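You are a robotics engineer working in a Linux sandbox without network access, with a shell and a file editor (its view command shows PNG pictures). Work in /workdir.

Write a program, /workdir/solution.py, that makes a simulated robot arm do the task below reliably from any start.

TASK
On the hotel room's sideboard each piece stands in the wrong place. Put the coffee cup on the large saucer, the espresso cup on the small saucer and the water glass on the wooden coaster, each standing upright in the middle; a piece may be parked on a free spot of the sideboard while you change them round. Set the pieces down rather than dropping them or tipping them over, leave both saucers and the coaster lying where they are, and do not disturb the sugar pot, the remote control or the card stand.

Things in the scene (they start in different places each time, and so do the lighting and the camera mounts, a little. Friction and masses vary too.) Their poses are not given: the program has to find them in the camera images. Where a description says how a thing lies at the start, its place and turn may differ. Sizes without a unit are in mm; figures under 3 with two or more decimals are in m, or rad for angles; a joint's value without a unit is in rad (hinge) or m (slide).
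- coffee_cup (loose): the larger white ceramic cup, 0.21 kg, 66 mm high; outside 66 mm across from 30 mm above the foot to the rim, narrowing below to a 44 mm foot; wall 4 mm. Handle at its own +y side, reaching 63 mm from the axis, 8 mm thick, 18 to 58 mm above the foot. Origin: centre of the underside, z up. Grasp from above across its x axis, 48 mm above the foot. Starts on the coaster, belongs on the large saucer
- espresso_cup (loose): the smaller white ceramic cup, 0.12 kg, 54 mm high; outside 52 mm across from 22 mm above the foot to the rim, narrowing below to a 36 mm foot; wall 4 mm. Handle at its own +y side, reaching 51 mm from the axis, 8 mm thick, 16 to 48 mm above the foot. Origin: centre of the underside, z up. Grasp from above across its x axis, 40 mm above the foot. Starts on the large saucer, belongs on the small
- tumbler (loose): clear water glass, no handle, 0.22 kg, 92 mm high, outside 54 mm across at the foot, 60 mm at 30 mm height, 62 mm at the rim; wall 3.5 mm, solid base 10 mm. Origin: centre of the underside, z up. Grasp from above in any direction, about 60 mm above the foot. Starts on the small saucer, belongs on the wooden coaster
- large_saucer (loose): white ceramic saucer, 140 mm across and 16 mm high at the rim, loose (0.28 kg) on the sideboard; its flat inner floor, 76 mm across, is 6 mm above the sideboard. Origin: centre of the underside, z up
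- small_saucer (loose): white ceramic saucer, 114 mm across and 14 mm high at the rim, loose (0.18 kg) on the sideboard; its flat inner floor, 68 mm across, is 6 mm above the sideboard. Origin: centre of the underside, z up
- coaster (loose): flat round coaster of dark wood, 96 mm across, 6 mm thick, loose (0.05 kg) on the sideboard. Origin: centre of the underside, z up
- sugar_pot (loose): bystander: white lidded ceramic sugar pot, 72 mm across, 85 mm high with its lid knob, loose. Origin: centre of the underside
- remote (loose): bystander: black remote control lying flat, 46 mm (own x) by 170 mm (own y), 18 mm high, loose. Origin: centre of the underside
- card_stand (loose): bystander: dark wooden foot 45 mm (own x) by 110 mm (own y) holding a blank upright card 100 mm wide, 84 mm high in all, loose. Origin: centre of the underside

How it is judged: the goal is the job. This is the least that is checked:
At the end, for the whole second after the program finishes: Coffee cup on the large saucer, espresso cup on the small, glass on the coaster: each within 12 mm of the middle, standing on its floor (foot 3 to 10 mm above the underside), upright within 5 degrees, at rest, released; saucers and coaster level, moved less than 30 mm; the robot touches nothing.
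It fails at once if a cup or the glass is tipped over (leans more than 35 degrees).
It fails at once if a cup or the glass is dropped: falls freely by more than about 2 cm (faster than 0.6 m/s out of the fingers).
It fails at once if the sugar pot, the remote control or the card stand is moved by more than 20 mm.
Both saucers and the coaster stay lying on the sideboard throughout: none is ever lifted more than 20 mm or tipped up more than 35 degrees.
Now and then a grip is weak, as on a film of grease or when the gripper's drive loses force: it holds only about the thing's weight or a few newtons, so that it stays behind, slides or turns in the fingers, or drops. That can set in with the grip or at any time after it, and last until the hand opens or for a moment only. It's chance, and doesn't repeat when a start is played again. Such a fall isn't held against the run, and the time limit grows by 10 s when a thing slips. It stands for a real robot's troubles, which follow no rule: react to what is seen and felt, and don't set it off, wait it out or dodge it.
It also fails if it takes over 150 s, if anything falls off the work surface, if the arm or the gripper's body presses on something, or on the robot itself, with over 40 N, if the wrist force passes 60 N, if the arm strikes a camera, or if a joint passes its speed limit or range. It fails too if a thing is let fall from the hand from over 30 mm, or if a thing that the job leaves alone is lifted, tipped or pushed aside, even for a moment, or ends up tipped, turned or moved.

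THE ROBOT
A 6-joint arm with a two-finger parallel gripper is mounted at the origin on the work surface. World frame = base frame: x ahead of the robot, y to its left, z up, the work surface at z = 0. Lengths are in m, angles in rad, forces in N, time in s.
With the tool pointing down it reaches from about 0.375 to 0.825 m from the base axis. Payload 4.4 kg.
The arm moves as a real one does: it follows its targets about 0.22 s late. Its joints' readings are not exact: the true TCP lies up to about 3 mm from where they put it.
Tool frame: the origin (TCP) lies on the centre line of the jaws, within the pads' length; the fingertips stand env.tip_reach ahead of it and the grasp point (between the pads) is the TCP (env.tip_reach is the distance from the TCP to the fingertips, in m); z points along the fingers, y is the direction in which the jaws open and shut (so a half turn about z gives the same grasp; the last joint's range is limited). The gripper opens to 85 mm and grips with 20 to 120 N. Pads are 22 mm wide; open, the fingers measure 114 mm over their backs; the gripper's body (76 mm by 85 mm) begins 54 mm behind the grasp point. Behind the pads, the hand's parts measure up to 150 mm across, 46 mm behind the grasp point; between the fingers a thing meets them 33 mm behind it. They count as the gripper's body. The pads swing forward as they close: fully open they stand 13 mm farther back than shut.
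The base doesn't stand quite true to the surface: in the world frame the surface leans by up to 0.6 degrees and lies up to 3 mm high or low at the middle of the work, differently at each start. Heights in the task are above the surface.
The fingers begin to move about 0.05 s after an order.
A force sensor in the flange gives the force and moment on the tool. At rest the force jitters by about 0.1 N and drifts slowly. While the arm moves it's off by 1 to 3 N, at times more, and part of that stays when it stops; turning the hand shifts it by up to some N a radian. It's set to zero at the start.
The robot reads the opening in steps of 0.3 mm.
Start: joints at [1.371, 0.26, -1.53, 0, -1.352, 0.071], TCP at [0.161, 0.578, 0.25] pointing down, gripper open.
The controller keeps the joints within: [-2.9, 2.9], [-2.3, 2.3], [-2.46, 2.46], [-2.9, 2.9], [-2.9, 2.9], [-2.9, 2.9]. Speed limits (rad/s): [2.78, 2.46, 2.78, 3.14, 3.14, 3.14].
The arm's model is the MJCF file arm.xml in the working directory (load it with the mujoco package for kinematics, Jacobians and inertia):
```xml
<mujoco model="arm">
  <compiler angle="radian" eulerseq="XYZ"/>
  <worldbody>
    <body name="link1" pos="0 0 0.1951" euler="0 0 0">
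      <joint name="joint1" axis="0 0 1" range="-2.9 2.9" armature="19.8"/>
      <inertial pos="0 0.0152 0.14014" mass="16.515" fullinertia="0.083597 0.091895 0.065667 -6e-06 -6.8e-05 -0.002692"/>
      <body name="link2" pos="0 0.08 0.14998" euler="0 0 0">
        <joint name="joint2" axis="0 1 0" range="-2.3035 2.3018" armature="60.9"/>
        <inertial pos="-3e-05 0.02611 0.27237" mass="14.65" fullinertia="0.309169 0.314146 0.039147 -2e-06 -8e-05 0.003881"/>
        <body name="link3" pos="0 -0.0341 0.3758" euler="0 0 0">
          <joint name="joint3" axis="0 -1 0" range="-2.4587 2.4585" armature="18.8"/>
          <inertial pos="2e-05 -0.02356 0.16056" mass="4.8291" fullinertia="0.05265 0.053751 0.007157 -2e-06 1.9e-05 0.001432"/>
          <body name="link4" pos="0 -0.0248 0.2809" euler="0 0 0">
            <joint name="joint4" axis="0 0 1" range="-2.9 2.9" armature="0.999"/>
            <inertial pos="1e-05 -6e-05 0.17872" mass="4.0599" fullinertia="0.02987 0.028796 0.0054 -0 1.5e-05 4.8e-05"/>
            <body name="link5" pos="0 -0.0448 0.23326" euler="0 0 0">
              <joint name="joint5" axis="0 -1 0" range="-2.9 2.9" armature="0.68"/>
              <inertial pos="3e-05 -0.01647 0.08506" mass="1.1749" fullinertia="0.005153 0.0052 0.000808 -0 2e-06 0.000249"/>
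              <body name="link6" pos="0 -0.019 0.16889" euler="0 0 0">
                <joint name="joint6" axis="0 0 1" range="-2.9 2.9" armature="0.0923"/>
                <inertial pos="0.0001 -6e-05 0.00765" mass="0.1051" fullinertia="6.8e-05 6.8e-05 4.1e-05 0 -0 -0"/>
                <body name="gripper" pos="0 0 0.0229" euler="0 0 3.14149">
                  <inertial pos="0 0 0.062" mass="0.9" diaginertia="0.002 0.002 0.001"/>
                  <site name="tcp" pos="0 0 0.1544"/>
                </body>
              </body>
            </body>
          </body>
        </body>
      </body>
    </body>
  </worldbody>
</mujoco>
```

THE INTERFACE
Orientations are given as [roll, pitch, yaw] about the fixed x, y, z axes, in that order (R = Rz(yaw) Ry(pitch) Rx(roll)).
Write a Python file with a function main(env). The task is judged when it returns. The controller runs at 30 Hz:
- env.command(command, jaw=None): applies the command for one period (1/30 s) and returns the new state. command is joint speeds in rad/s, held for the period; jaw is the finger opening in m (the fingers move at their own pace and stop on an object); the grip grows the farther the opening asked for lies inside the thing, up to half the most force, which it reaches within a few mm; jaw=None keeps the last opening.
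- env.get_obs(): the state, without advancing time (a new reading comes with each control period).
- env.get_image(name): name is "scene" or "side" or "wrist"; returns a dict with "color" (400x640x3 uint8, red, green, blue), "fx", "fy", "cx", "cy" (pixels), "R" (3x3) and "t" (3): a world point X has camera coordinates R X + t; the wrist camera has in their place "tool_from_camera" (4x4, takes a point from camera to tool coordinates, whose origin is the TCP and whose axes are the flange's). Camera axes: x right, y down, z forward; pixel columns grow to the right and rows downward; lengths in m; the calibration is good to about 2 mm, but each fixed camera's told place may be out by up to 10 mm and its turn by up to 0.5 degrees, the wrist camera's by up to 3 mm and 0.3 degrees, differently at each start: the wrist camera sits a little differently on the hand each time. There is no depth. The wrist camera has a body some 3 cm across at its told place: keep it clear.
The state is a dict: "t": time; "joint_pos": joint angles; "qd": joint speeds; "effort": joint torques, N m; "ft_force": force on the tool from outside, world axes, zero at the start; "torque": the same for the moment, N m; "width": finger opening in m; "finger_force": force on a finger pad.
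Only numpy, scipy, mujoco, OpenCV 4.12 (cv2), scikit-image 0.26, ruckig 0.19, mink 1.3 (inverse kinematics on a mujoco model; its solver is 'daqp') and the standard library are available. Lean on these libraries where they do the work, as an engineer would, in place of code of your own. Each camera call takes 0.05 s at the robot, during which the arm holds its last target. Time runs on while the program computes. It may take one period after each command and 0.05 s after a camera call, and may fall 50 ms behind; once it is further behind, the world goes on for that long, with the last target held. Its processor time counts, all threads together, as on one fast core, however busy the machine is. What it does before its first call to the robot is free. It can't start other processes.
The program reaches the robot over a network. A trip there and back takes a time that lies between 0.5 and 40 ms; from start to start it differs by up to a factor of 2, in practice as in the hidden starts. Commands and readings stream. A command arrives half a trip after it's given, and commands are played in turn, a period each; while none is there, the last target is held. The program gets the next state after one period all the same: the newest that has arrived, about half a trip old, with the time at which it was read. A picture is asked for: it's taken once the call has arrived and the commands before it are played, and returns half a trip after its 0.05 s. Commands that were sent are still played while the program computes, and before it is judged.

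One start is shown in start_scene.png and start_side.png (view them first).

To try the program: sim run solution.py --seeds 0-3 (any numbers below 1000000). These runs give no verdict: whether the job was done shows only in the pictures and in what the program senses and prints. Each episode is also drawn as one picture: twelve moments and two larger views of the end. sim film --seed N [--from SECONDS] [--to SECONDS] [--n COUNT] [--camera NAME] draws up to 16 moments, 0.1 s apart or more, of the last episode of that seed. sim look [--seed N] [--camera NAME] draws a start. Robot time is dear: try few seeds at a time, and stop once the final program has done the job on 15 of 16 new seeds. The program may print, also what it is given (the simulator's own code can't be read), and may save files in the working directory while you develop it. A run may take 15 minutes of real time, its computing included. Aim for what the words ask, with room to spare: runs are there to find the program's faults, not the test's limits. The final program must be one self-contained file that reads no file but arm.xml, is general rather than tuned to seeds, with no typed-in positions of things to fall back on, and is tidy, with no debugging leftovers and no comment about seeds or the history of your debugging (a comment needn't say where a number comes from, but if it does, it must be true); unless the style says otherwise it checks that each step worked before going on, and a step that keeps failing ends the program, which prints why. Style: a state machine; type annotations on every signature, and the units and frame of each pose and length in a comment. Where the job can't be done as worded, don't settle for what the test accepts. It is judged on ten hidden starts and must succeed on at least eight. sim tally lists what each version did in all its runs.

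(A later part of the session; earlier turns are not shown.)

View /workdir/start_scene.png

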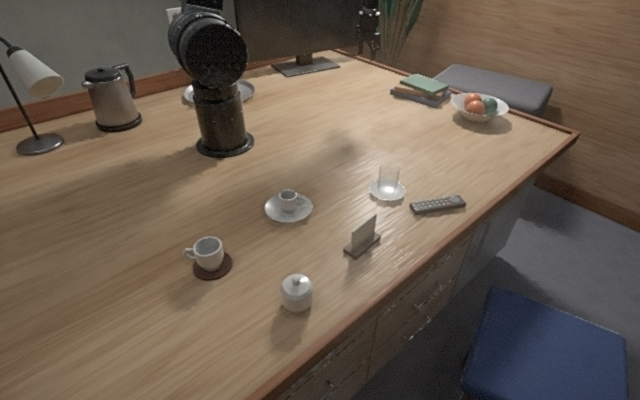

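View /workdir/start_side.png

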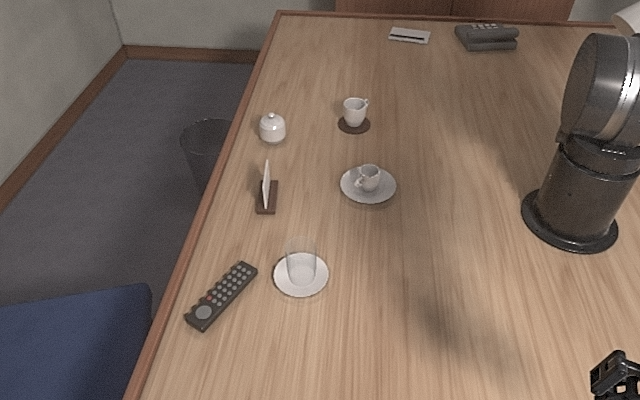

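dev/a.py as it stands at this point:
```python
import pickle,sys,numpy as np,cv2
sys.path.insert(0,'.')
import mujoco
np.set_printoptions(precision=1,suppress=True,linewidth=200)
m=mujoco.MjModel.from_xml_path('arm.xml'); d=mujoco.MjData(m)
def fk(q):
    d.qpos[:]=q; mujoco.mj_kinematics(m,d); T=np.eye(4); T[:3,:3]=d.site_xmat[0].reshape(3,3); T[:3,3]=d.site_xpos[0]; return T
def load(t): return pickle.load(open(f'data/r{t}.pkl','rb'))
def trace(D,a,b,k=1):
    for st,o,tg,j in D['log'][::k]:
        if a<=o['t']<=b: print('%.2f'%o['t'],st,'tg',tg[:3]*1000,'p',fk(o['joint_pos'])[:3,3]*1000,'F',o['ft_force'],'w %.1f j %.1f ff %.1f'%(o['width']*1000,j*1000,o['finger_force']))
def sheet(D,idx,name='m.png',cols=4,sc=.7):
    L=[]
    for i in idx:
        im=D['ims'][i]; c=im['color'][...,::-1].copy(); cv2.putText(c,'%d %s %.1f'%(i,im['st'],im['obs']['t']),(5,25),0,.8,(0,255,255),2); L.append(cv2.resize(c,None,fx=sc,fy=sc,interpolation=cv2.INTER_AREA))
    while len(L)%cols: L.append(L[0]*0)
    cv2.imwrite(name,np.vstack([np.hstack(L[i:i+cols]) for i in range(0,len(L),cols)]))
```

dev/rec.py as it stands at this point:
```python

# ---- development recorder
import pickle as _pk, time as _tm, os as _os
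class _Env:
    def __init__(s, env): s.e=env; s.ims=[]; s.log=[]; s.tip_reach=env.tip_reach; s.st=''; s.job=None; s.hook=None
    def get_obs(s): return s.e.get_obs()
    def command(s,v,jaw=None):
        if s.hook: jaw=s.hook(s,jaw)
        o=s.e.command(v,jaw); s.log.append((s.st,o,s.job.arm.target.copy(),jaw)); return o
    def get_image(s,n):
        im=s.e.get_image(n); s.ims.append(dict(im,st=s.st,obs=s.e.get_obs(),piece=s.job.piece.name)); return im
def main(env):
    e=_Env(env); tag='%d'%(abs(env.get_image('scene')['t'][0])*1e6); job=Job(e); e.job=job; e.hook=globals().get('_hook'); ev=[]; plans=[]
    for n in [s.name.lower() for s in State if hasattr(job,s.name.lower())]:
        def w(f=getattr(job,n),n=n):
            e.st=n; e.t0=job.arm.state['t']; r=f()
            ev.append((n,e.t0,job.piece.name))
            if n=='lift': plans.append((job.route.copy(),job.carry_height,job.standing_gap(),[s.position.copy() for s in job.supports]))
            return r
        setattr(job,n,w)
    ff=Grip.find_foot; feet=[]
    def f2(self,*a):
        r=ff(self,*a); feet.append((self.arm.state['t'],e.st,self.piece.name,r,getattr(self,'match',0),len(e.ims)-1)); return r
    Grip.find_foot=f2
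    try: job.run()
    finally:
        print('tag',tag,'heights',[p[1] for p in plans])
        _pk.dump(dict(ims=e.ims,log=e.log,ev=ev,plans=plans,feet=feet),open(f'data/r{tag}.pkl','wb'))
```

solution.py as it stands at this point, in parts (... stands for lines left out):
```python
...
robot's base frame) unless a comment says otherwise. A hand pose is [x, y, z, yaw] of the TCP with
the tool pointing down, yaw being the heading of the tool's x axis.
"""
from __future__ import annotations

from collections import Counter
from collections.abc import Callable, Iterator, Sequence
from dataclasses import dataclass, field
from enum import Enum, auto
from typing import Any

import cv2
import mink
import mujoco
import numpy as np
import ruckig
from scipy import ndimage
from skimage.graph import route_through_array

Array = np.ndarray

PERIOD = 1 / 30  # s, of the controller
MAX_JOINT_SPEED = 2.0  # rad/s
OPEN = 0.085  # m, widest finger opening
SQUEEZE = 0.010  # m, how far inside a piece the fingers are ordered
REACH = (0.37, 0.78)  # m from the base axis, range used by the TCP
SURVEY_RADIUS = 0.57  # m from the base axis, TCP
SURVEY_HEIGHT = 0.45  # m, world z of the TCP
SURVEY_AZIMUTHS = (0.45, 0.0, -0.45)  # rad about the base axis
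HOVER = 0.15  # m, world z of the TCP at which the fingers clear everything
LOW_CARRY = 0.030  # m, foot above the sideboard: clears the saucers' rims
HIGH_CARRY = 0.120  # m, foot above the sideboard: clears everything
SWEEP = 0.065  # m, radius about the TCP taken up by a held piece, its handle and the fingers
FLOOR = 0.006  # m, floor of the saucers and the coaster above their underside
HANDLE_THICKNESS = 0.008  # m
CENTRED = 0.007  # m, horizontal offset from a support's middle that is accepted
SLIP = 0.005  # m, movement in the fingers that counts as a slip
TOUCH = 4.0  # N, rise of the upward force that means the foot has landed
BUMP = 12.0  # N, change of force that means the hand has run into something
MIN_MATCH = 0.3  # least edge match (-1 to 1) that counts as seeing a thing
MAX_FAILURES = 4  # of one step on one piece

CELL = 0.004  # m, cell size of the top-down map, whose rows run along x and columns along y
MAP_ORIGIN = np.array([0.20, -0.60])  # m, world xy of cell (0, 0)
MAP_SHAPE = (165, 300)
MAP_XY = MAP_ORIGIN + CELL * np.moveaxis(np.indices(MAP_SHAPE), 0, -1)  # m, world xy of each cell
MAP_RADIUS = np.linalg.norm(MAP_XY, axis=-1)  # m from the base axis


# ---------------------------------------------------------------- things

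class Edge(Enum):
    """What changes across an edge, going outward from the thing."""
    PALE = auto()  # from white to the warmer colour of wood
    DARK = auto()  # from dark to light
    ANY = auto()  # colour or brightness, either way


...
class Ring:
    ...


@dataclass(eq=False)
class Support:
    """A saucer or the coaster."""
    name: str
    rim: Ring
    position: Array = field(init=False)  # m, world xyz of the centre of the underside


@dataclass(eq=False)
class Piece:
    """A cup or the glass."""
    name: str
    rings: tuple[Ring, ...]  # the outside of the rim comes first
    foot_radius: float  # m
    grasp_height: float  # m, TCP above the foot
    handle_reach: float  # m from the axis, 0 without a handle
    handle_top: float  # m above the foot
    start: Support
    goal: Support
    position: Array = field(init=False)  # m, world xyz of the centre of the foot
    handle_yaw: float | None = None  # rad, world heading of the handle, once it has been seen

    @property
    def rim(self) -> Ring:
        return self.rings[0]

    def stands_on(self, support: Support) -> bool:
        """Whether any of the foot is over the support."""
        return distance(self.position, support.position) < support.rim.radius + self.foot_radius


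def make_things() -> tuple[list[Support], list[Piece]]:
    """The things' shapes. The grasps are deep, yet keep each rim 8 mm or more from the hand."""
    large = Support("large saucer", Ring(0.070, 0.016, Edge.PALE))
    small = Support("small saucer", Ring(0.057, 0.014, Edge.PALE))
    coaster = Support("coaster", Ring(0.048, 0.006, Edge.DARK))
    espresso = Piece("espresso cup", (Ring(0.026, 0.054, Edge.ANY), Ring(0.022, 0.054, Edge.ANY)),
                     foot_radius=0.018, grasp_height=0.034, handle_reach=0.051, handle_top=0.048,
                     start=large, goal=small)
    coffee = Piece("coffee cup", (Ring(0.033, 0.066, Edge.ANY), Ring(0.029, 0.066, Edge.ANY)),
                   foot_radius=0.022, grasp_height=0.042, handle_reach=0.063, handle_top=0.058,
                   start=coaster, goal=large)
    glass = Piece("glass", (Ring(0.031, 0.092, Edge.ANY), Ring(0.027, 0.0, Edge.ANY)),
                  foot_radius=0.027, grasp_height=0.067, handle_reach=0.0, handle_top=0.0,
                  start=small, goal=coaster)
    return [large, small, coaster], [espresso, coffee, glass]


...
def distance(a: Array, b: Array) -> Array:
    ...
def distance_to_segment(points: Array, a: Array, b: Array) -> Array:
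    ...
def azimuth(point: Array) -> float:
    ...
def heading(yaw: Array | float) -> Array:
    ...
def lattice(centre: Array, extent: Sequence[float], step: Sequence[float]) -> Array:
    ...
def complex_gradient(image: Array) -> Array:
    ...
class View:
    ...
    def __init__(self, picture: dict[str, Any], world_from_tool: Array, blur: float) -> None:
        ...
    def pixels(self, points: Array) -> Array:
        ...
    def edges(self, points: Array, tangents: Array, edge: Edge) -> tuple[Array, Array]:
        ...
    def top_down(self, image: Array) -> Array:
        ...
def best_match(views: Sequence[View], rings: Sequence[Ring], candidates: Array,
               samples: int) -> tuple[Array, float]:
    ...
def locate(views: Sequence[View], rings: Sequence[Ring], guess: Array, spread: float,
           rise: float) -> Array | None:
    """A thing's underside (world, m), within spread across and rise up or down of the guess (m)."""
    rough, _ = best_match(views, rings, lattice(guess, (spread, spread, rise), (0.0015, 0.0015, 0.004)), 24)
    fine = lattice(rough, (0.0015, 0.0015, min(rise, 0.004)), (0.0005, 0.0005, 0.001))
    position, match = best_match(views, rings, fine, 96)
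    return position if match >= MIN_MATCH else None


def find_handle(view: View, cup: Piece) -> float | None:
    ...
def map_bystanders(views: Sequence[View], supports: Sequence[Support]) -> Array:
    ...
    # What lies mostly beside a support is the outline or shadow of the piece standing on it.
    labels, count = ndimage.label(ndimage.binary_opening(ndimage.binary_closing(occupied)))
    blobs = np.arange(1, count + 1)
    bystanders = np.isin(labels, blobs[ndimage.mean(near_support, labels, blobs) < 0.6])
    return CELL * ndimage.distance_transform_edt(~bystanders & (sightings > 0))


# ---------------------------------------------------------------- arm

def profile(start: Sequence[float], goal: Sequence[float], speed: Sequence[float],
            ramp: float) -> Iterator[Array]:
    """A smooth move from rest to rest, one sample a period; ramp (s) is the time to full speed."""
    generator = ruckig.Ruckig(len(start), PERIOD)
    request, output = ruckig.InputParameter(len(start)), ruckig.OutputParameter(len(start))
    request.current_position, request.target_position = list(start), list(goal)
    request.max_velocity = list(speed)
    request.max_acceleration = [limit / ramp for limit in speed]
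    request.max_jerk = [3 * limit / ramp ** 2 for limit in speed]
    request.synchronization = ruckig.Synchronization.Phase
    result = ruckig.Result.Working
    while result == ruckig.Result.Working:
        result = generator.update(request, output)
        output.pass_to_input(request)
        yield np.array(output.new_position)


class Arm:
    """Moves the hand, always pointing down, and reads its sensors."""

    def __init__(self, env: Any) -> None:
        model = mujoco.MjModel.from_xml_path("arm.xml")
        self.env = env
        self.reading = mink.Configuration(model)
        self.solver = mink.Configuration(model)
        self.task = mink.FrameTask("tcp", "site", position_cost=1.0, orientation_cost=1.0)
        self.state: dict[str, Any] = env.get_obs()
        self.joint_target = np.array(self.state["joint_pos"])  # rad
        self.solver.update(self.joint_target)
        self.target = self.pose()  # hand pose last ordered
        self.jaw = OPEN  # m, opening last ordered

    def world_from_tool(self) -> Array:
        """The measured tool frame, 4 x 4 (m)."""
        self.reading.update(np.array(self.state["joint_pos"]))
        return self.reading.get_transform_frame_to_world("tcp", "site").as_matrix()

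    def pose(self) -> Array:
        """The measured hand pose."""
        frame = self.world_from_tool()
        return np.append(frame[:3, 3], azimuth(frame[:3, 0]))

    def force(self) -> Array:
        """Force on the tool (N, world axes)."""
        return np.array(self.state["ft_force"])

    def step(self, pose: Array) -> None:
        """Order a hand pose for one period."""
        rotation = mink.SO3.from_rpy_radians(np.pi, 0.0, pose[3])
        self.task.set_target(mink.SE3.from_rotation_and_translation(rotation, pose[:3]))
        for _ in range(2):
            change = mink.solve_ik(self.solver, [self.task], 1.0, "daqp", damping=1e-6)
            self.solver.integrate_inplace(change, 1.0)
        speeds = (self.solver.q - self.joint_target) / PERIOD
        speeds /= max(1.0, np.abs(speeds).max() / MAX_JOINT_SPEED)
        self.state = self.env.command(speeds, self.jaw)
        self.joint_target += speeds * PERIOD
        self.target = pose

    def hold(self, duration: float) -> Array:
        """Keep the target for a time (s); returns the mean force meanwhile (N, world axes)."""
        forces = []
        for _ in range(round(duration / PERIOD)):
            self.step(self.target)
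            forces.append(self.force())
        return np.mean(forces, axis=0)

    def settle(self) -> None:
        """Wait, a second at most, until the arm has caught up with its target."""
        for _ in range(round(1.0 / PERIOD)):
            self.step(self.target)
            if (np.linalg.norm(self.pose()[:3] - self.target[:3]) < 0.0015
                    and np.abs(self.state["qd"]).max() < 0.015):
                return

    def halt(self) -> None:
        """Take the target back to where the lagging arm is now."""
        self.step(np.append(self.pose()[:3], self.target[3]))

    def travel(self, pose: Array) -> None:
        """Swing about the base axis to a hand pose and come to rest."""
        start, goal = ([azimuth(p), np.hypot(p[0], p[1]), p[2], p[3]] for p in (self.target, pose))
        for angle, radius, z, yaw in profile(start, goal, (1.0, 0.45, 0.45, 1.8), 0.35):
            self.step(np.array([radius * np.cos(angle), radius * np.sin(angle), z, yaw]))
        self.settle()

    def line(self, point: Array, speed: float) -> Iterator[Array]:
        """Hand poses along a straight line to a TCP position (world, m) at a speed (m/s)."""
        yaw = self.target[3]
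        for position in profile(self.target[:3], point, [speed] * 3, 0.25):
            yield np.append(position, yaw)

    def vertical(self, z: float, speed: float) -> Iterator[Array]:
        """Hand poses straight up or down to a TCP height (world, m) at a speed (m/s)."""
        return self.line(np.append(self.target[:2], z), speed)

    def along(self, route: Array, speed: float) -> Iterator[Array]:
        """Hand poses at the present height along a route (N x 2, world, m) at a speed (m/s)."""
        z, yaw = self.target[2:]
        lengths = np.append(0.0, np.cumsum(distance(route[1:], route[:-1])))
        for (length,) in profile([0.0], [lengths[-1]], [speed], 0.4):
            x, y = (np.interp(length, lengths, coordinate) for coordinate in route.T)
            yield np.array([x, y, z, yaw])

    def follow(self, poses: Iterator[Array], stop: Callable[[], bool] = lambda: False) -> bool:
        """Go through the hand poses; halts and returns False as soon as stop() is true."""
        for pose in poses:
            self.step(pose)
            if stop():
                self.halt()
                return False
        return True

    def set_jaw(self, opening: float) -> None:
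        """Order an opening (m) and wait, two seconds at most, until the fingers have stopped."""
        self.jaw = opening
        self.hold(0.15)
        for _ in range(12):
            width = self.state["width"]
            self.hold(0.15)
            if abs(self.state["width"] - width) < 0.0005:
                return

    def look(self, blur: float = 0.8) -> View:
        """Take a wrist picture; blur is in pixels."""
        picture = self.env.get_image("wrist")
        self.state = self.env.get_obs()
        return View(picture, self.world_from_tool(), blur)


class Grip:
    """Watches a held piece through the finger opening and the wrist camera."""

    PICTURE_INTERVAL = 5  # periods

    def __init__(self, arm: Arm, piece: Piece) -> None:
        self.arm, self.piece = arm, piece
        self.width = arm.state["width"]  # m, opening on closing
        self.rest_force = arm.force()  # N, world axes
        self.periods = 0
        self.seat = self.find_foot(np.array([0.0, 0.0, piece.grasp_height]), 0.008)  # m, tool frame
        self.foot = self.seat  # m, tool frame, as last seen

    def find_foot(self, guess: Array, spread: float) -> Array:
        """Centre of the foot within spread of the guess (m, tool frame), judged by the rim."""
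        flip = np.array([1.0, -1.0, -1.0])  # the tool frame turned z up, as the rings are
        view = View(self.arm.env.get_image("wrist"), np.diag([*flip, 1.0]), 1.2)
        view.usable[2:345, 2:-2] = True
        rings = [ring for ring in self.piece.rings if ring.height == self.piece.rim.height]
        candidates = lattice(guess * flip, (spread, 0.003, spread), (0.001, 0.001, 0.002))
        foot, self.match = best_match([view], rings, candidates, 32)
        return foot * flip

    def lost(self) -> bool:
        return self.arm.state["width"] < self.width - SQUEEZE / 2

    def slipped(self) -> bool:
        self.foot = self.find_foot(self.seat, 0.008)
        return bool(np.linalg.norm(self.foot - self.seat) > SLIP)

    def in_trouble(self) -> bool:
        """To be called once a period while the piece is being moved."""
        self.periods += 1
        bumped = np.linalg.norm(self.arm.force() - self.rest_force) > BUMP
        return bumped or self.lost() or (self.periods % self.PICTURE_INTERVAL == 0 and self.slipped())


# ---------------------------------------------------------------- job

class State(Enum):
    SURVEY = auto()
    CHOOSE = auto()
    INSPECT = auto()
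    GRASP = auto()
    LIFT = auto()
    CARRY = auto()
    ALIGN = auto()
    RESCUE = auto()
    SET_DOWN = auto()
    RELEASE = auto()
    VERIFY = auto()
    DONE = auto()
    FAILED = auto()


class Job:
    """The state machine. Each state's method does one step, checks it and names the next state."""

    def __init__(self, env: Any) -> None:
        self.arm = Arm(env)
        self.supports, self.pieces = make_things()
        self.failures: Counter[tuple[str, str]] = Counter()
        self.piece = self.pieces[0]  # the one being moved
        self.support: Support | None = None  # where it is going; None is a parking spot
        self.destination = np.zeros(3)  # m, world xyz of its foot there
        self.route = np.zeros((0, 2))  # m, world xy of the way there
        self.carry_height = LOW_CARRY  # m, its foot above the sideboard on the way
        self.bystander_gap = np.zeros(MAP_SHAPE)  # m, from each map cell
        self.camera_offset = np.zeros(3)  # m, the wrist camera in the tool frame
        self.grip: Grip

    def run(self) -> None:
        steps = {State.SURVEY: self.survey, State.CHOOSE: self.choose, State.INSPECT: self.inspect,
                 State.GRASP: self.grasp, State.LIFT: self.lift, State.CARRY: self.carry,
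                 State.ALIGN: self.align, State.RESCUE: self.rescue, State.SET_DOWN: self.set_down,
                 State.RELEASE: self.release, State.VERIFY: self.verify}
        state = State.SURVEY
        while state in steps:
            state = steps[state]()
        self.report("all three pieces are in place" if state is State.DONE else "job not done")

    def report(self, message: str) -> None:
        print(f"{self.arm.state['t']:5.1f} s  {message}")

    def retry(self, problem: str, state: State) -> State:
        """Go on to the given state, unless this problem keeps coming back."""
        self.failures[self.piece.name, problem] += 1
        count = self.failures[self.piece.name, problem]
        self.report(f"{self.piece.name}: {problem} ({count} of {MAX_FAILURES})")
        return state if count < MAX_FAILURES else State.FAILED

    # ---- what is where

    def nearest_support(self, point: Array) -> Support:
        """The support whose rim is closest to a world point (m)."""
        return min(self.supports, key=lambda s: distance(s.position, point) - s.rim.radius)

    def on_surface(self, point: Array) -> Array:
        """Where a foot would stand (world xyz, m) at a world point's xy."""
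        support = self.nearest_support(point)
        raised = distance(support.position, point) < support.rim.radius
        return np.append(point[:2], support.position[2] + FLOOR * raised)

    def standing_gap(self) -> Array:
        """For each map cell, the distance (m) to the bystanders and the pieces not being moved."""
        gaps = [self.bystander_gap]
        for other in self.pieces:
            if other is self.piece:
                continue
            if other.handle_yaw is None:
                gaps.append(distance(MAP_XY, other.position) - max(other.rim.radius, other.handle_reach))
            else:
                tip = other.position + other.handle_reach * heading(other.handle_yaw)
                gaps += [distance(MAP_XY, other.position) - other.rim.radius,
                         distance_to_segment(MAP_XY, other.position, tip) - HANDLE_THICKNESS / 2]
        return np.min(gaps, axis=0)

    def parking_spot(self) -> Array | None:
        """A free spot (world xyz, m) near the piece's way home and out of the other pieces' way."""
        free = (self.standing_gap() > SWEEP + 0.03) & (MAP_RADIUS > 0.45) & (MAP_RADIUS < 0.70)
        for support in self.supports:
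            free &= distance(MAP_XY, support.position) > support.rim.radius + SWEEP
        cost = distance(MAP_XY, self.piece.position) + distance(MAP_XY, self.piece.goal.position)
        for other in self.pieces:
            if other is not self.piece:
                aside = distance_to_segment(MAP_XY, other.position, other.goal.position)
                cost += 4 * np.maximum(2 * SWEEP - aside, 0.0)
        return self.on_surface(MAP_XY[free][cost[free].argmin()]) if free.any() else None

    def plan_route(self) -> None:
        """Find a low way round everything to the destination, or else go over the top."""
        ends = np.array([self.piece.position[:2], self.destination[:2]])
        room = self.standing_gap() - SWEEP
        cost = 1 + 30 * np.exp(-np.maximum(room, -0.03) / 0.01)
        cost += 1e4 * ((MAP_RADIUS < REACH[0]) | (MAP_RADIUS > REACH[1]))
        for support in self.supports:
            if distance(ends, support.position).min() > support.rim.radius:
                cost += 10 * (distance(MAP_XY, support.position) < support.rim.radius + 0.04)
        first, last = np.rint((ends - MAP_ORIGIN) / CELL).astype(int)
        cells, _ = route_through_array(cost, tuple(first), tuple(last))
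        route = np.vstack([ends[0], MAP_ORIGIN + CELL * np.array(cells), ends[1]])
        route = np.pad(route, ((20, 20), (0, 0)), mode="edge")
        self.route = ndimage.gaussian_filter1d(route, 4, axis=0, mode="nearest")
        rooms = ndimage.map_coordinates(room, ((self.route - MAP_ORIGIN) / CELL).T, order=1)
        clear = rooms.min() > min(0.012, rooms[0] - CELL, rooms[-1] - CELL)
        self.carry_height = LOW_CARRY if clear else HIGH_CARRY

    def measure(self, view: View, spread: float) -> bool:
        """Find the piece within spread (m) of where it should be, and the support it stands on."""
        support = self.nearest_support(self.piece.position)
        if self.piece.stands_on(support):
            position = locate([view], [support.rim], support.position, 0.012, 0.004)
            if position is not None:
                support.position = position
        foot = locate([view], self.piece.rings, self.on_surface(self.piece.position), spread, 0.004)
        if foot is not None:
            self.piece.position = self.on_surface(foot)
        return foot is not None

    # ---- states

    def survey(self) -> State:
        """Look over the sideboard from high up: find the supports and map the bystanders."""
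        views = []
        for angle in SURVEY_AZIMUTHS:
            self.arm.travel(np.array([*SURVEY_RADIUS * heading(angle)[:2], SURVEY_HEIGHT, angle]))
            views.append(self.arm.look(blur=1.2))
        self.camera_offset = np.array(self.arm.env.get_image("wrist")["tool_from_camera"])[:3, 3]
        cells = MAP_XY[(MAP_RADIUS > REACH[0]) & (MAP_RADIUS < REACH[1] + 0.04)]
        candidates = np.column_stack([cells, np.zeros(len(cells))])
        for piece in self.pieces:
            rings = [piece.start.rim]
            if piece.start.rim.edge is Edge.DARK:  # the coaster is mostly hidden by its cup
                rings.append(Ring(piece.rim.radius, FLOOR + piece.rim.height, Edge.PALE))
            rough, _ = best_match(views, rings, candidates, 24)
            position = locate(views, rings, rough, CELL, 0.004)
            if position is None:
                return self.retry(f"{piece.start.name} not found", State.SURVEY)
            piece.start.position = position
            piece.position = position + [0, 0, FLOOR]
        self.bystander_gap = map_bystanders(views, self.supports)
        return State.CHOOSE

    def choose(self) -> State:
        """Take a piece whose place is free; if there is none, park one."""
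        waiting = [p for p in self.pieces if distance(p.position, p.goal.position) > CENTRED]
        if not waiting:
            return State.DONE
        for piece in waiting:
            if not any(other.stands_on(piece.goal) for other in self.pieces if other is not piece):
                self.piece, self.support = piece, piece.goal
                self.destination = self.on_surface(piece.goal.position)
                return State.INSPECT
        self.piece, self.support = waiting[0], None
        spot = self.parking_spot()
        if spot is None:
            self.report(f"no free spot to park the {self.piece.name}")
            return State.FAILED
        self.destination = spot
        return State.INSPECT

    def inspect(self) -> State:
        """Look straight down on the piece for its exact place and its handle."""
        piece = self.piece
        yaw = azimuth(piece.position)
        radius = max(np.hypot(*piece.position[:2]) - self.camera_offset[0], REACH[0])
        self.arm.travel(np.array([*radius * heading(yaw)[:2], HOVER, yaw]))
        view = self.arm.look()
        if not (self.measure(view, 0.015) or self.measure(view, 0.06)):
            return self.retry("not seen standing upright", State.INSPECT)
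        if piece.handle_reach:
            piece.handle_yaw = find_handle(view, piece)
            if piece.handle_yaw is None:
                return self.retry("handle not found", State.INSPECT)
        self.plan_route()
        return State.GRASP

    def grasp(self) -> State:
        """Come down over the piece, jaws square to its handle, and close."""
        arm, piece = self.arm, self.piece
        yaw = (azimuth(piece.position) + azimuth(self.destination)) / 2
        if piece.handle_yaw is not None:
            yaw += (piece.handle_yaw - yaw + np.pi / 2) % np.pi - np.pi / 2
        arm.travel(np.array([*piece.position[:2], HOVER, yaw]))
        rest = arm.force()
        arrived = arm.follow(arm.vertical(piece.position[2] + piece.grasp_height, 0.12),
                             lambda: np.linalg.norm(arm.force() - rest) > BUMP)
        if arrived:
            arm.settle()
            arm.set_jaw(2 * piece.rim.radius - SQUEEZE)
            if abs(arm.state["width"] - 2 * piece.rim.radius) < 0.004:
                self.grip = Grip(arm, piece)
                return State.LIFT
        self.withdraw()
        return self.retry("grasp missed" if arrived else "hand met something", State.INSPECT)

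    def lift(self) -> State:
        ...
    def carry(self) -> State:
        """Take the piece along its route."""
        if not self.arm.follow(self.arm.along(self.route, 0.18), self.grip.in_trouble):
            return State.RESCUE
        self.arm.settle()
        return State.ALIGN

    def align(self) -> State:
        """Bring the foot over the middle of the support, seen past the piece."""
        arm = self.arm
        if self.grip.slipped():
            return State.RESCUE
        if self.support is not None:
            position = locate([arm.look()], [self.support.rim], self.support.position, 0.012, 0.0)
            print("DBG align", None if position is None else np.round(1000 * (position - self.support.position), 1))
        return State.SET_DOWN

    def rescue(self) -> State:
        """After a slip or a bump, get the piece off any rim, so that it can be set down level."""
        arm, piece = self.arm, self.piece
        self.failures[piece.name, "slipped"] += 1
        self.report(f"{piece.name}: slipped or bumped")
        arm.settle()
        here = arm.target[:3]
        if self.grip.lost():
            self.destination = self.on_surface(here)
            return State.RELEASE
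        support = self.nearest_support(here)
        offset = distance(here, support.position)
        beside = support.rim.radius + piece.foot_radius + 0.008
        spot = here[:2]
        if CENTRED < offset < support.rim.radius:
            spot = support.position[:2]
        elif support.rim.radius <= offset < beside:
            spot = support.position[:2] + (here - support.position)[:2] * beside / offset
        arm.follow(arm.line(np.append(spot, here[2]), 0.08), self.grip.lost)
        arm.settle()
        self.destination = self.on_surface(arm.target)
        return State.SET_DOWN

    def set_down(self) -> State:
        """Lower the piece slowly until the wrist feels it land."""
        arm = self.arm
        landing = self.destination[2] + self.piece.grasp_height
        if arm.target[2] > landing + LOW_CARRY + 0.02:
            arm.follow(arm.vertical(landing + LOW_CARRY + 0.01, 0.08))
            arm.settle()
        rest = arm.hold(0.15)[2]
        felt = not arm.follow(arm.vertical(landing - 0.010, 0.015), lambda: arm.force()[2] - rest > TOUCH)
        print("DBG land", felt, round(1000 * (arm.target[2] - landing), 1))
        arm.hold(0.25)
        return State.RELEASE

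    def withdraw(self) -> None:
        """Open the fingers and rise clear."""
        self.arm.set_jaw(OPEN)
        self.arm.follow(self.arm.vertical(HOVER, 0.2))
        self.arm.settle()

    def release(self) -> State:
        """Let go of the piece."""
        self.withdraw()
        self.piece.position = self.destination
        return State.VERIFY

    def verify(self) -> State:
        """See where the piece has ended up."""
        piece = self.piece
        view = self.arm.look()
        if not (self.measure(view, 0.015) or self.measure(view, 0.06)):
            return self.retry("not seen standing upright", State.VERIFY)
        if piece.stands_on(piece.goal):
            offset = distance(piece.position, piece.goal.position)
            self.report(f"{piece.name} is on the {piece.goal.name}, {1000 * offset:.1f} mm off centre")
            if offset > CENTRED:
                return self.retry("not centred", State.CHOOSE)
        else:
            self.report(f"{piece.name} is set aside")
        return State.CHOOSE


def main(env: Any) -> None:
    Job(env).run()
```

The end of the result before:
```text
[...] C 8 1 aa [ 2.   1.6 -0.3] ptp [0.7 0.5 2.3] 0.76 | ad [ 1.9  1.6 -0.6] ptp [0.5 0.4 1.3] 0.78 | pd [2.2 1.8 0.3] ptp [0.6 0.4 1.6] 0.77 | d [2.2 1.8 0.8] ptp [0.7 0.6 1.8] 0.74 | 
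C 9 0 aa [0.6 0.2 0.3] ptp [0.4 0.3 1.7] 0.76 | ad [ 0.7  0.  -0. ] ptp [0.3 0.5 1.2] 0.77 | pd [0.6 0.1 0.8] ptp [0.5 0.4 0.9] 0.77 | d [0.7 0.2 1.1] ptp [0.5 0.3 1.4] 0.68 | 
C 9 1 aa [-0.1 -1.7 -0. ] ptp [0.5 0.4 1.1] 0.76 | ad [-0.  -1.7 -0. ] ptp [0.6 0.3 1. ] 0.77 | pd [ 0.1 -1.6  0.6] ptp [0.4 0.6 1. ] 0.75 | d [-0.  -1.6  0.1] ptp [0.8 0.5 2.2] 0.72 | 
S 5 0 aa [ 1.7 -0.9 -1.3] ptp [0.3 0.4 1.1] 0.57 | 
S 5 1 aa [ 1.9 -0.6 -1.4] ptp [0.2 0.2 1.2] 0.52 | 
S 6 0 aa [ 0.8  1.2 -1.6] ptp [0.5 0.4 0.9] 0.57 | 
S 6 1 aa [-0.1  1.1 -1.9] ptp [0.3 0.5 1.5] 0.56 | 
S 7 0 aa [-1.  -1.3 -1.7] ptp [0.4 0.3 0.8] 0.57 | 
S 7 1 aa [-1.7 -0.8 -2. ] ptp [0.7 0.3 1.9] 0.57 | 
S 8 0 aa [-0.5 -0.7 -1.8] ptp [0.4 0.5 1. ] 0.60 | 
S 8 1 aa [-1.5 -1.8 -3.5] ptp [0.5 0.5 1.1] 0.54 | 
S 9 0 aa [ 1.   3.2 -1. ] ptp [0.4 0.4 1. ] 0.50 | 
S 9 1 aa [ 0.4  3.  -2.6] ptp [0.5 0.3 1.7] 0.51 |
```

```bash
cd /workdir; python - <<'E'
s=open('solution.py').read()
def rep(a,b,n=1):
    global s
    assert s.count(a)==n,(a,s.count(a)); s=s.replace(a,b)
def between(a,b,new):
    global s
    i=s.index(a); j=s.index(b,i); s=s[:i]+new+s[j:]
rep('''SQUEEZE = 0.010  # m, how far inside a piece the fingers are ordered
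''','''GRIP = 14.0  # N on a pad: light, so that a piece slides rather than take a hard landing
CREEP = 0.00012  # m a period, closing speed while the grip builds up
SQUEEZE = 0.0008  # m, the most that the fingers are ordered inside a piece
''')
rep("LOW_CARRY = 0.030","LOW_CARRY = 0.026")
rep('''SWEEP = 0.065  # m, radius about the TCP taken up by a held piece, its handle and the fingers
''','''SWEEP = 0.065  # m, radius about the TCP taken up by a held piece, its handle and the fingers
ROOM = 0.010  # m, least gap left when passing things
''')
rep("TOUCH = 4.0","TOUCH = 3.0")
rep("MAX_FAILURES = 4","MAX_FAILURES = 5")
rep("Ring(0.022, 0.054, Edge.ANY)","Ring(0.022, 0.054, Edge.DARK)")
rep("Ring(0.029, 0.066, Edge.ANY)","Ring(0.029, 0.066, Edge.DARK)")
rep("grasp_height=0.034","grasp_height=0.032")
rep('''        return distance(self.position, support.position) < support.rim.radius + self.foot_radius
''','''        return distance(self.position, support.position) < support.rim.radius + self.foot_radius

    def gap(self, points: Array) -> Array:
        """Horizontal distance (m) from world xy points to the piece, handle included."""
        if self.handle_yaw is None:
            return distance(points, self.position) - max(self.rim.radius, self.handle_reach)
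        tip = self.position + self.handle_reach * heading(self.handle_yaw)
        return np.minimum(distance(points, self.position) - self.rim.radius,
                          distance_to_segment(points, self.position, tip) - HANDLE_THICKNESS / 2)
''')
between("    rough, _ = best_match(views, rings, lattice(guess","    position, match = best",'''    step = max(0.001, spread / 50)
    rough, _ = best_match(views, rings, lattice(guess, (spread, spread, rise), (step, step, 0.003)), 30)
    fine = lattice(rough, (0.0015, 0.0015, min(rise, 0.003)), (0.0005, 0.0005, 0.001))
''')
rep('''# ---------------------------------------------------------------- arm
''','''# ---------------------------------------------------------------- routes

def at_points(grid: Array, points: Array) -> Array:
    """A map's values at world xy points (N x 2, m)."""
    return ndimage.map_coordinates(grid, ((points - MAP_ORIGIN) / CELL).T, order=1, mode="nearest")


def find_route(start: Array, end: Array, room: Array, supports: Sequence[Support]) -> Array:
    """A smooth way (N x 2, world xy, m) between two world points that keeps clear where it can.

    room is, for each map cell, the gap (m) left round a piece that is carried there.
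    """
    ends = np.array([start[:2], end[:2]])
    cost = 1 + 10 * np.exp(-np.maximum(room, -0.03) / 0.012) + 100 * (room < ROOM + CELL)
    cost += 1e4 * ((MAP_RADIUS < REACH[0]) | (MAP_RADIUS > REACH[1]))
    for support in supports:
        if distance(ends, support.position).min() > support.rim.radius:
            cost += 10 * (distance(MAP_XY, support.position) < support.rim.radius + 0.04)
    first, last = np.rint((ends - MAP_ORIGIN) / CELL).astype(int)
    cells, _ = route_through_array(cost, tuple(first), tuple(last))
    route = np.vstack([ends[0], MAP_ORIGIN + CELL * np.array(cells), ends[1]])
    route = np.pad(route, ((12, 12), (0, 0)), mode="edge")
    return ndimage.gaussian_filter1d(route, 3, axis=0, mode="nearest")


# ---------------------------------------------------------------- arm
''')
rep('''        self.jaw = OPEN  # m, opening last ordered
''','''        self.jaw = OPEN  # m, opening last ordered
        self.gripping = False  # whether the fingers tighten until they press with GRIP
''')
rep('''        self.state = self.env.command(speeds, self.jaw)
''','''        if self.gripping and self.jaw > self.state["width"] - SQUEEZE:
            self.jaw = max(self.jaw - CREEP * max(1 - self.state["finger_force"] / GRIP, 0.0), 0.0)
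        self.state = self.env.command(speeds, self.jaw)
''')
between("    def set_jaw(","    def look(",'''    def wait_for(self, condition: Callable[[], bool], timeout: float) -> bool:
        """Keep the target until the condition holds or the time (s) is up; returns which."""
        for _ in range(round(timeout / PERIOD)):
            self.step(self.target)
            if condition():
                return True
        return False

    def set_jaw(self, opening: float) -> bool:
        """Move the fingers to an opening (m); returns whether they got there."""
        self.jaw, self.gripping = opening, False
        return self.wait_for(lambda: abs(self.state["width"] - opening) < 0.001, 1.0)

    def close_on(self, diameter: float) -> bool:
        """Close gently; returns whether a thing of that diameter (m) is now held."""
        self.set_jaw(diameter + 0.001)
        self.gripping = True
        pressing = self.wait_for(lambda: self.state["finger_force"] > 0.7 * GRIP, 2.0)
        self.hold(0.1)
        return pressing and abs(self.state["width"] - diameter) < 0.004

''')
between('''        for _ in range(round(1.0 / PERIOD)):
            self.step(self.target)
            if (np''',"    def halt",'''        self.wait_for(lambda: np.linalg.norm(self.pose()[:3] - self.target[:3]) < 0.0015
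                      and np.abs(self.state["qd"]).max() < 0.015, 1.0)

''')
between("class Grip:","# ---------------------------------------------------------------- job",'''class Grip:
    """Watches a held piece through the fingers, the force sensor and the wrist camera."""

    PICTURE_INTERVAL = 4  # periods

    def __init__(self, arm: Arm, piece: Piece, rest_force: Array) -> None:
        """rest_force is the force on the open hand (N, world axes)."""
        self.arm, self.piece, self.rest_force = arm, piece, rest_force
        self.width = arm.state["width"]  # m, opening on closing
        self.periods = 0
        # m, tool frame: the centre of the foot on closing, and as last seen
        self.seat, self.seat_match = self.find_foot(np.array([0.0, 0.0, piece.grasp_height]))
        self.foot = self.seat
        self.last_held = arm.pose()[:3]  # m, world xyz of the TCP when the piece last sat well

    def find_foot(self, guess: Array) -> tuple[Array, float]:
        """Centre of the foot near a guess (m, tool frame), judged by the rim, and the edge match."""
        flip = np.array([1.0, -1.0, -1.0])  # turns the tool frame z up, as the rings are
        view = View(self.arm.env.get_image("wrist"), np.diag([*flip, 1.0]), 1.2)
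        view.usable[2:345, 2:-2] = True
        rings = [ring for ring in self.piece.rings if ring.height == self.piece.rim.height]
        candidates = lattice(guess * flip, (0.008, 0.004, 0.009), (0.001, 0.001, 0.0015))
        foot, match = best_match([view], rings, candidates, 30)
        return foot * flip, match

    def slipped(self) -> bool:
        """Whether a new picture shows the piece slid, turned or gone."""
        self.foot, match = self.find_foot(self.seat)
        if np.linalg.norm(self.foot - self.seat) > SLIP or match < 0.5 * self.seat_match:
            return True
        self.last_held = self.arm.pose()[:3]
        return False

    def lost(self) -> bool:
        """Whether the fingers have closed on nothing."""
        return self.arm.state["width"] < self.width - 0.003

    def in_trouble(self) -> bool:
        """Whether the grip fails or the piece meets something. To be called once a period."""
        self.periods += 1
        return (self.arm.state["finger_force"] < 0.25 * GRIP
                or distance(self.arm.force(), self.rest_force) > BUMP
                or (self.periods % self.PICTURE_INTERVAL == 0 and self.slipped()))


''')
rep('''        self.grip: Grip
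''','''        self.grip: Grip
        self.interrupted = False  # whether the present move was cut short
''')
between("    def standing_gap(","    # ---- states",'''    def room(self, standing: Sequence[Piece]) -> Array:
        """For each map cell, the gap (m) between a piece carried there and what stands about."""
        return np.min([self.bystander_gap] + [piece.gap(MAP_XY) for piece in standing], axis=0) - SWEEP

    def others(self, piece: Piece) -> list[Piece]:
        return [other for other in self.pieces if other is not piece]

    def blocks(self, piece: Piece, support: Support) -> bool:
        """Whether the piece stands on the support, or on the sideboard too close beside it."""
        if piece.stands_on(self.nearest_support(piece.position)):
            return piece.stands_on(support)
        return piece.gap(support.position[:2]) < SWEEP + ROOM

    def parking_spot(self) -> Array | None:
        """A free spot (world xyz, m) near the piece's way home and out of the other pieces' way."""
        others = self.others(self.piece)
        free = (self.room(others) > 3 * ROOM) & (MAP_RADIUS > 0.45) & (MAP_RADIUS < 0.70)
        for support in self.supports:
            free &= distance(MAP_XY, support.position) > support.rim.radius + SWEEP + 2 * ROOM
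        spots = MAP_XY[free]
        if not len(spots):
            return None
        cost = distance(spots, self.piece.position) + distance(spots, self.piece.goal.position)
        for mover, bystanding in (others, others[::-1]):
            if bystanding.stands_on(mover.goal):  # it will have gone home by then
                bystanding = replace(bystanding, position=bystanding.goal.position, handle_yaw=None)
            route = find_route(mover.position, mover.goal.position, self.room([bystanding]), self.supports)
            aside = distance(spots[:, None], route).min(axis=1)
            cost += 10 * np.maximum(2 * SWEEP + ROOM - aside, 0.0)
        return self.on_surface(spots[cost.argmin()])

    def plan_route(self) -> None:
        """Find a low way round everything to the destination, or else go over the top."""
        room = self.room(self.others(self.piece))
        self.route = find_route(self.piece.position, self.destination, room, self.supports)
        gaps = at_points(room, self.route)
        clear = gaps.min() > min(ROOM, gaps[0] - CELL, gaps[-1] - CELL)
        self.carry_height = LOW_CARRY if clear else HIGH_CARRY

    def level_spot(self, point: Array) -> Array:
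        """The handiest place (world xy, m) to stand the held piece down from a world point."""
        support = self.nearest_support(point)
        offset = distance(point, support.position)
        if offset < support.rim.radius and not any(p.stands_on(support) for p in self.others(self.piece)):
            return point[:2] if offset < CENTRED else support.position[:2]
        spots = np.vstack([point[:2], self.route])
        level = at_points(self.room(self.others(self.piece)), spots) > 0
        for support in self.supports:
            level &= distance(spots, support.position) > support.rim.radius + self.piece.foot_radius + 0.005
        level[[1, -1]] = True
        return spots[level][distance(spots[level], point).argmin()]

    def measure(self, view: View) -> bool:
        """Find the piece near where it should be, and the support that it stands on."""
        piece, support = self.piece, self.nearest_support(self.piece.position)
        if piece.stands_on(support):
            position = locate([view], [support.rim], support.position, 0.012, 0.006)
            if position is not None:
                support.position = position
        for spread in (0.015, 0.08):
            foot = locate([view], piece.rings, self.on_surface(piece.position), spread, 0.006)
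            if foot is not None:
                if support.rim.edge is Edge.DARK and distance(foot, support.position) < CENTRED:
                    support.position[2] = foot[2] - FLOOR  # surer than the coaster's hidden edge
                piece.position = self.on_surface(foot)
                return True
        return False

''')
rep("from dataclasses import dataclass, field","from dataclasses import dataclass, field, replace")
rep("    position: Array = field(init=False)  # m, world xyz of the centre of the underside","    position: Array = field(default_factory=unknown)  # m, world xyz of the centre of the underside")
rep("    position: Array = field(init=False)  # m, world xyz of the centre of the foot","    position: Array = field(default_factory=unknown)  # m, world xyz of the centre of the foot")
rep('''class Edge(Enum):''','''def unknown() -> Array:
    """A position that has not been seen yet."""
    return np.full(3, np.nan)


class Edge(Enum):''')
rep("locate(views, rings, rough, CELL, 0.004)","locate(views, rings, rough, CELL, 0.006)")
rep("if not any(other.stands_on(piece.goal) for other in self.pieces if other is not piece):","if not any(self.blocks(other, piece.goal) for other in self.others(piece)):")
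rep("if not (self.measure(view, 0.015) or self.measure(view, 0.06)):","if not self.measure(view):",2)
between("        if arrived:\n","        self.withdraw()\n        return self.retry(\"grasp",'''        if arrived:
            arm.settle()
            if arm.close_on(2 * piece.rim.radius):
                self.grip, self.interrupted = Grip(arm, piece, rest), False
                return State.LIFT
''')
rep('"grasp missed" if arrived','"no firm grip" if arrived')
rep("self.arm.along(self.route, 0.18)","self.arm.along(self.route, 0.14)")
between("    def align(","    def withdraw",'''    def align(self) -> State:
        """Bring the foot over the middle of the support, whose rim is seen past the piece."""
        arm, support = self.arm, self.support
        if self.grip.slipped():
            return State.RESCUE
        if support is not None:
            position = locate([arm.look()], [support.rim], support.position, 0.012, 0.006)
            print("DBG align", None if position is None else np.round(1000 * (position - support.position), 1))
            if position is not None:
                support.position = position
            self.destination = self.on_surface(support.position)
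            foot = arm.world_from_tool()[:3] @ np.append(self.grip.foot, 1.0)
            shift = np.append((self.destination - foot)[:2], 0.0)
            print("DBG shift", np.round(1000 * shift, 1))
            if not arm.follow(arm.line(arm.target[:3] + shift, 0.05), self.grip.in_trouble):
                return State.RESCUE
        return State.SET_DOWN

    def rescue(self) -> State:
        """After a slip or a bump, get the piece off any rim, so that it can be set down level."""
        arm = self.arm
        self.interrupted = True
        arm.settle()
        arm.wait_for(lambda: arm.state["finger_force"] > 0.5 * GRIP or self.grip.lost(), 1.2)
        if not self.grip.lost():
            spot = self.level_spot(arm.target)
            arm.follow(arm.line(np.append(spot, arm.target[2]), 0.06), self.grip.lost)
            arm.settle()
        if self.grip.lost():
            self.destination = self.on_surface(self.grip.last_held)
            return State.RELEASE
        self.destination = self.on_surface(arm.target)
        return State.SET_DOWN

    def set_down(self) -> State:
        """Lower the piece, the last of the way slowly, until the wrist feels it land."""
        arm = self.arm
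        landing = self.destination[2] + self.piece.grasp_height
        # A piece that has slipped hangs lower, and may land at any moment.
        stages = [(0.035, 0.08), (-0.006, 0.008)] if self.interrupted else [(0.006, 0.04), (-0.006, 0.005)]
        rest = arm.hold(0.15)[2]

        def landed() -> bool:
            return arm.force()[2] - rest > TOUCH

        for height, speed in stages:
            if arm.target[2] > landing + height and not arm.follow(arm.vertical(landing + height, speed), landed):
                break
        else:
            if arm.wait_for(landed, 0.8):
                arm.halt()
        print("DBG land", round(arm.force()[2] - rest, 1), round(1000 * (arm.pose()[2] - landing), 1))
        return State.RELEASE

''')
between("        if piece.stands_on(piece.goal):\n","def main",'''        offset = distance(piece.position, piece.goal.position)
        if self.interrupted:
            return self.retry("slipped or met something, and was let go of", State.CHOOSE)
        if self.support is None:
            self.report(f"{piece.name} is parked")
            return State.CHOOSE
        self.report(f"{piece.name} stands {1000 * offset:.1f} mm from the middle of the {piece.goal.name}")
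        return State.CHOOSE if offset <= CENTRED else self.retry("not centred", State.CHOOSE)


''')
open('solution.py','w').write(s)
r=open('dev/rec.py').read()
r=r.replace("job.standing_gap()","job.room(job.others(job.piece))").replace("r,getattr(self,'match',0)","r[0],r[1]")
open('dev/rec.py','w').write(r)
E
python dev/o1.py | grep -v close;  cat solution.py dev/rec.py > dev/run.py; sim run dev/run.py --seeds 5
```

View /workdir/m.png

```text
   espresso cup 0.026
   coffee cup 0.026
   glass 0.026
   espresso cup 0.026
   espresso cup 0.026
   coffee cup 0.026
   glass 0.026
   espresso cup 0.026
   espresso cup 0.026
   coffee cup 0.026
   glass 0.026
   espresso cup 0.026
   espresso cup 0.026
   coffee cup 0.026
   glass 0.026
   espresso cup 0.026
   espresso cup 0.026
   coffee cup 0.026
   glass 0.026
   espresso cup 0.026
seed 5: stopped at 95.50 s: the program stopped with an error, or used up its computing time (95.5 s, 1.05 s of it while the program computed)
  peaks (forces smoothed over 0.04 s; joint_speed as a share of its limit): {'wrist_N': 32.82, 'joint_speed': 0.56}
  printed:
    Traceback (most recent call last):
      File "/workdir/dev/run.py", line 837, in main
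        _pk.dump(dict(ims=e.ims,log=e.log,ev=ev,plans=plans,feet=feet),open(f'data/r{tag}.pkl','wb'))
        ~~~~~~~~^^^^^^^^^^^^^^^^^^^^^^^^^^^^^^^^^^^^^^^^^^^^^^^^^^^^^^^^^^^^^^^^^^^^^^^^^^^^^^^^^^^^^
    OSError: [Errno 27] File too large
    DBG land 38.5 1.2
     22.9 s  espresso cup: slipped or met something, and was let go of (1 of 5)
    DBG align [-0.5  0.   1. ]
    DBG shift [-3.4 -1.9  0. ]
    DBG land 17.7 -2.6
     47.7 s  coffee cup stands 1.1 mm from the middle of the large saucer
    DBG land 14.9 0.9
     56.3 s  glass: slipped or met something, and was let go of (1 of 5)
    DBG land 23.4 1.0
     68.0 s  glass: slipped or met something, and was let go of (2 of 5)
    DBG land 13.9 1.0
     75.5 s  glass: slipped or met something, and was let go of (3 of 5)
    DBG land 15.0 1.0
     83.0 s  glass: slipped or met something, and was let go of (4 of 5)
    DBG land 29.3 1.0
     95.5 s  glass: slipped or met something, and was let go of (5 of 5)
     95.5 s  job not done
    tag 370834 heights [0.026, 0.12, 0.026, 0.026, 0.026, 0.026, 0.026]
seed 5 drawn, picture: /workdir/pics/film_13_5.png
1 run
```

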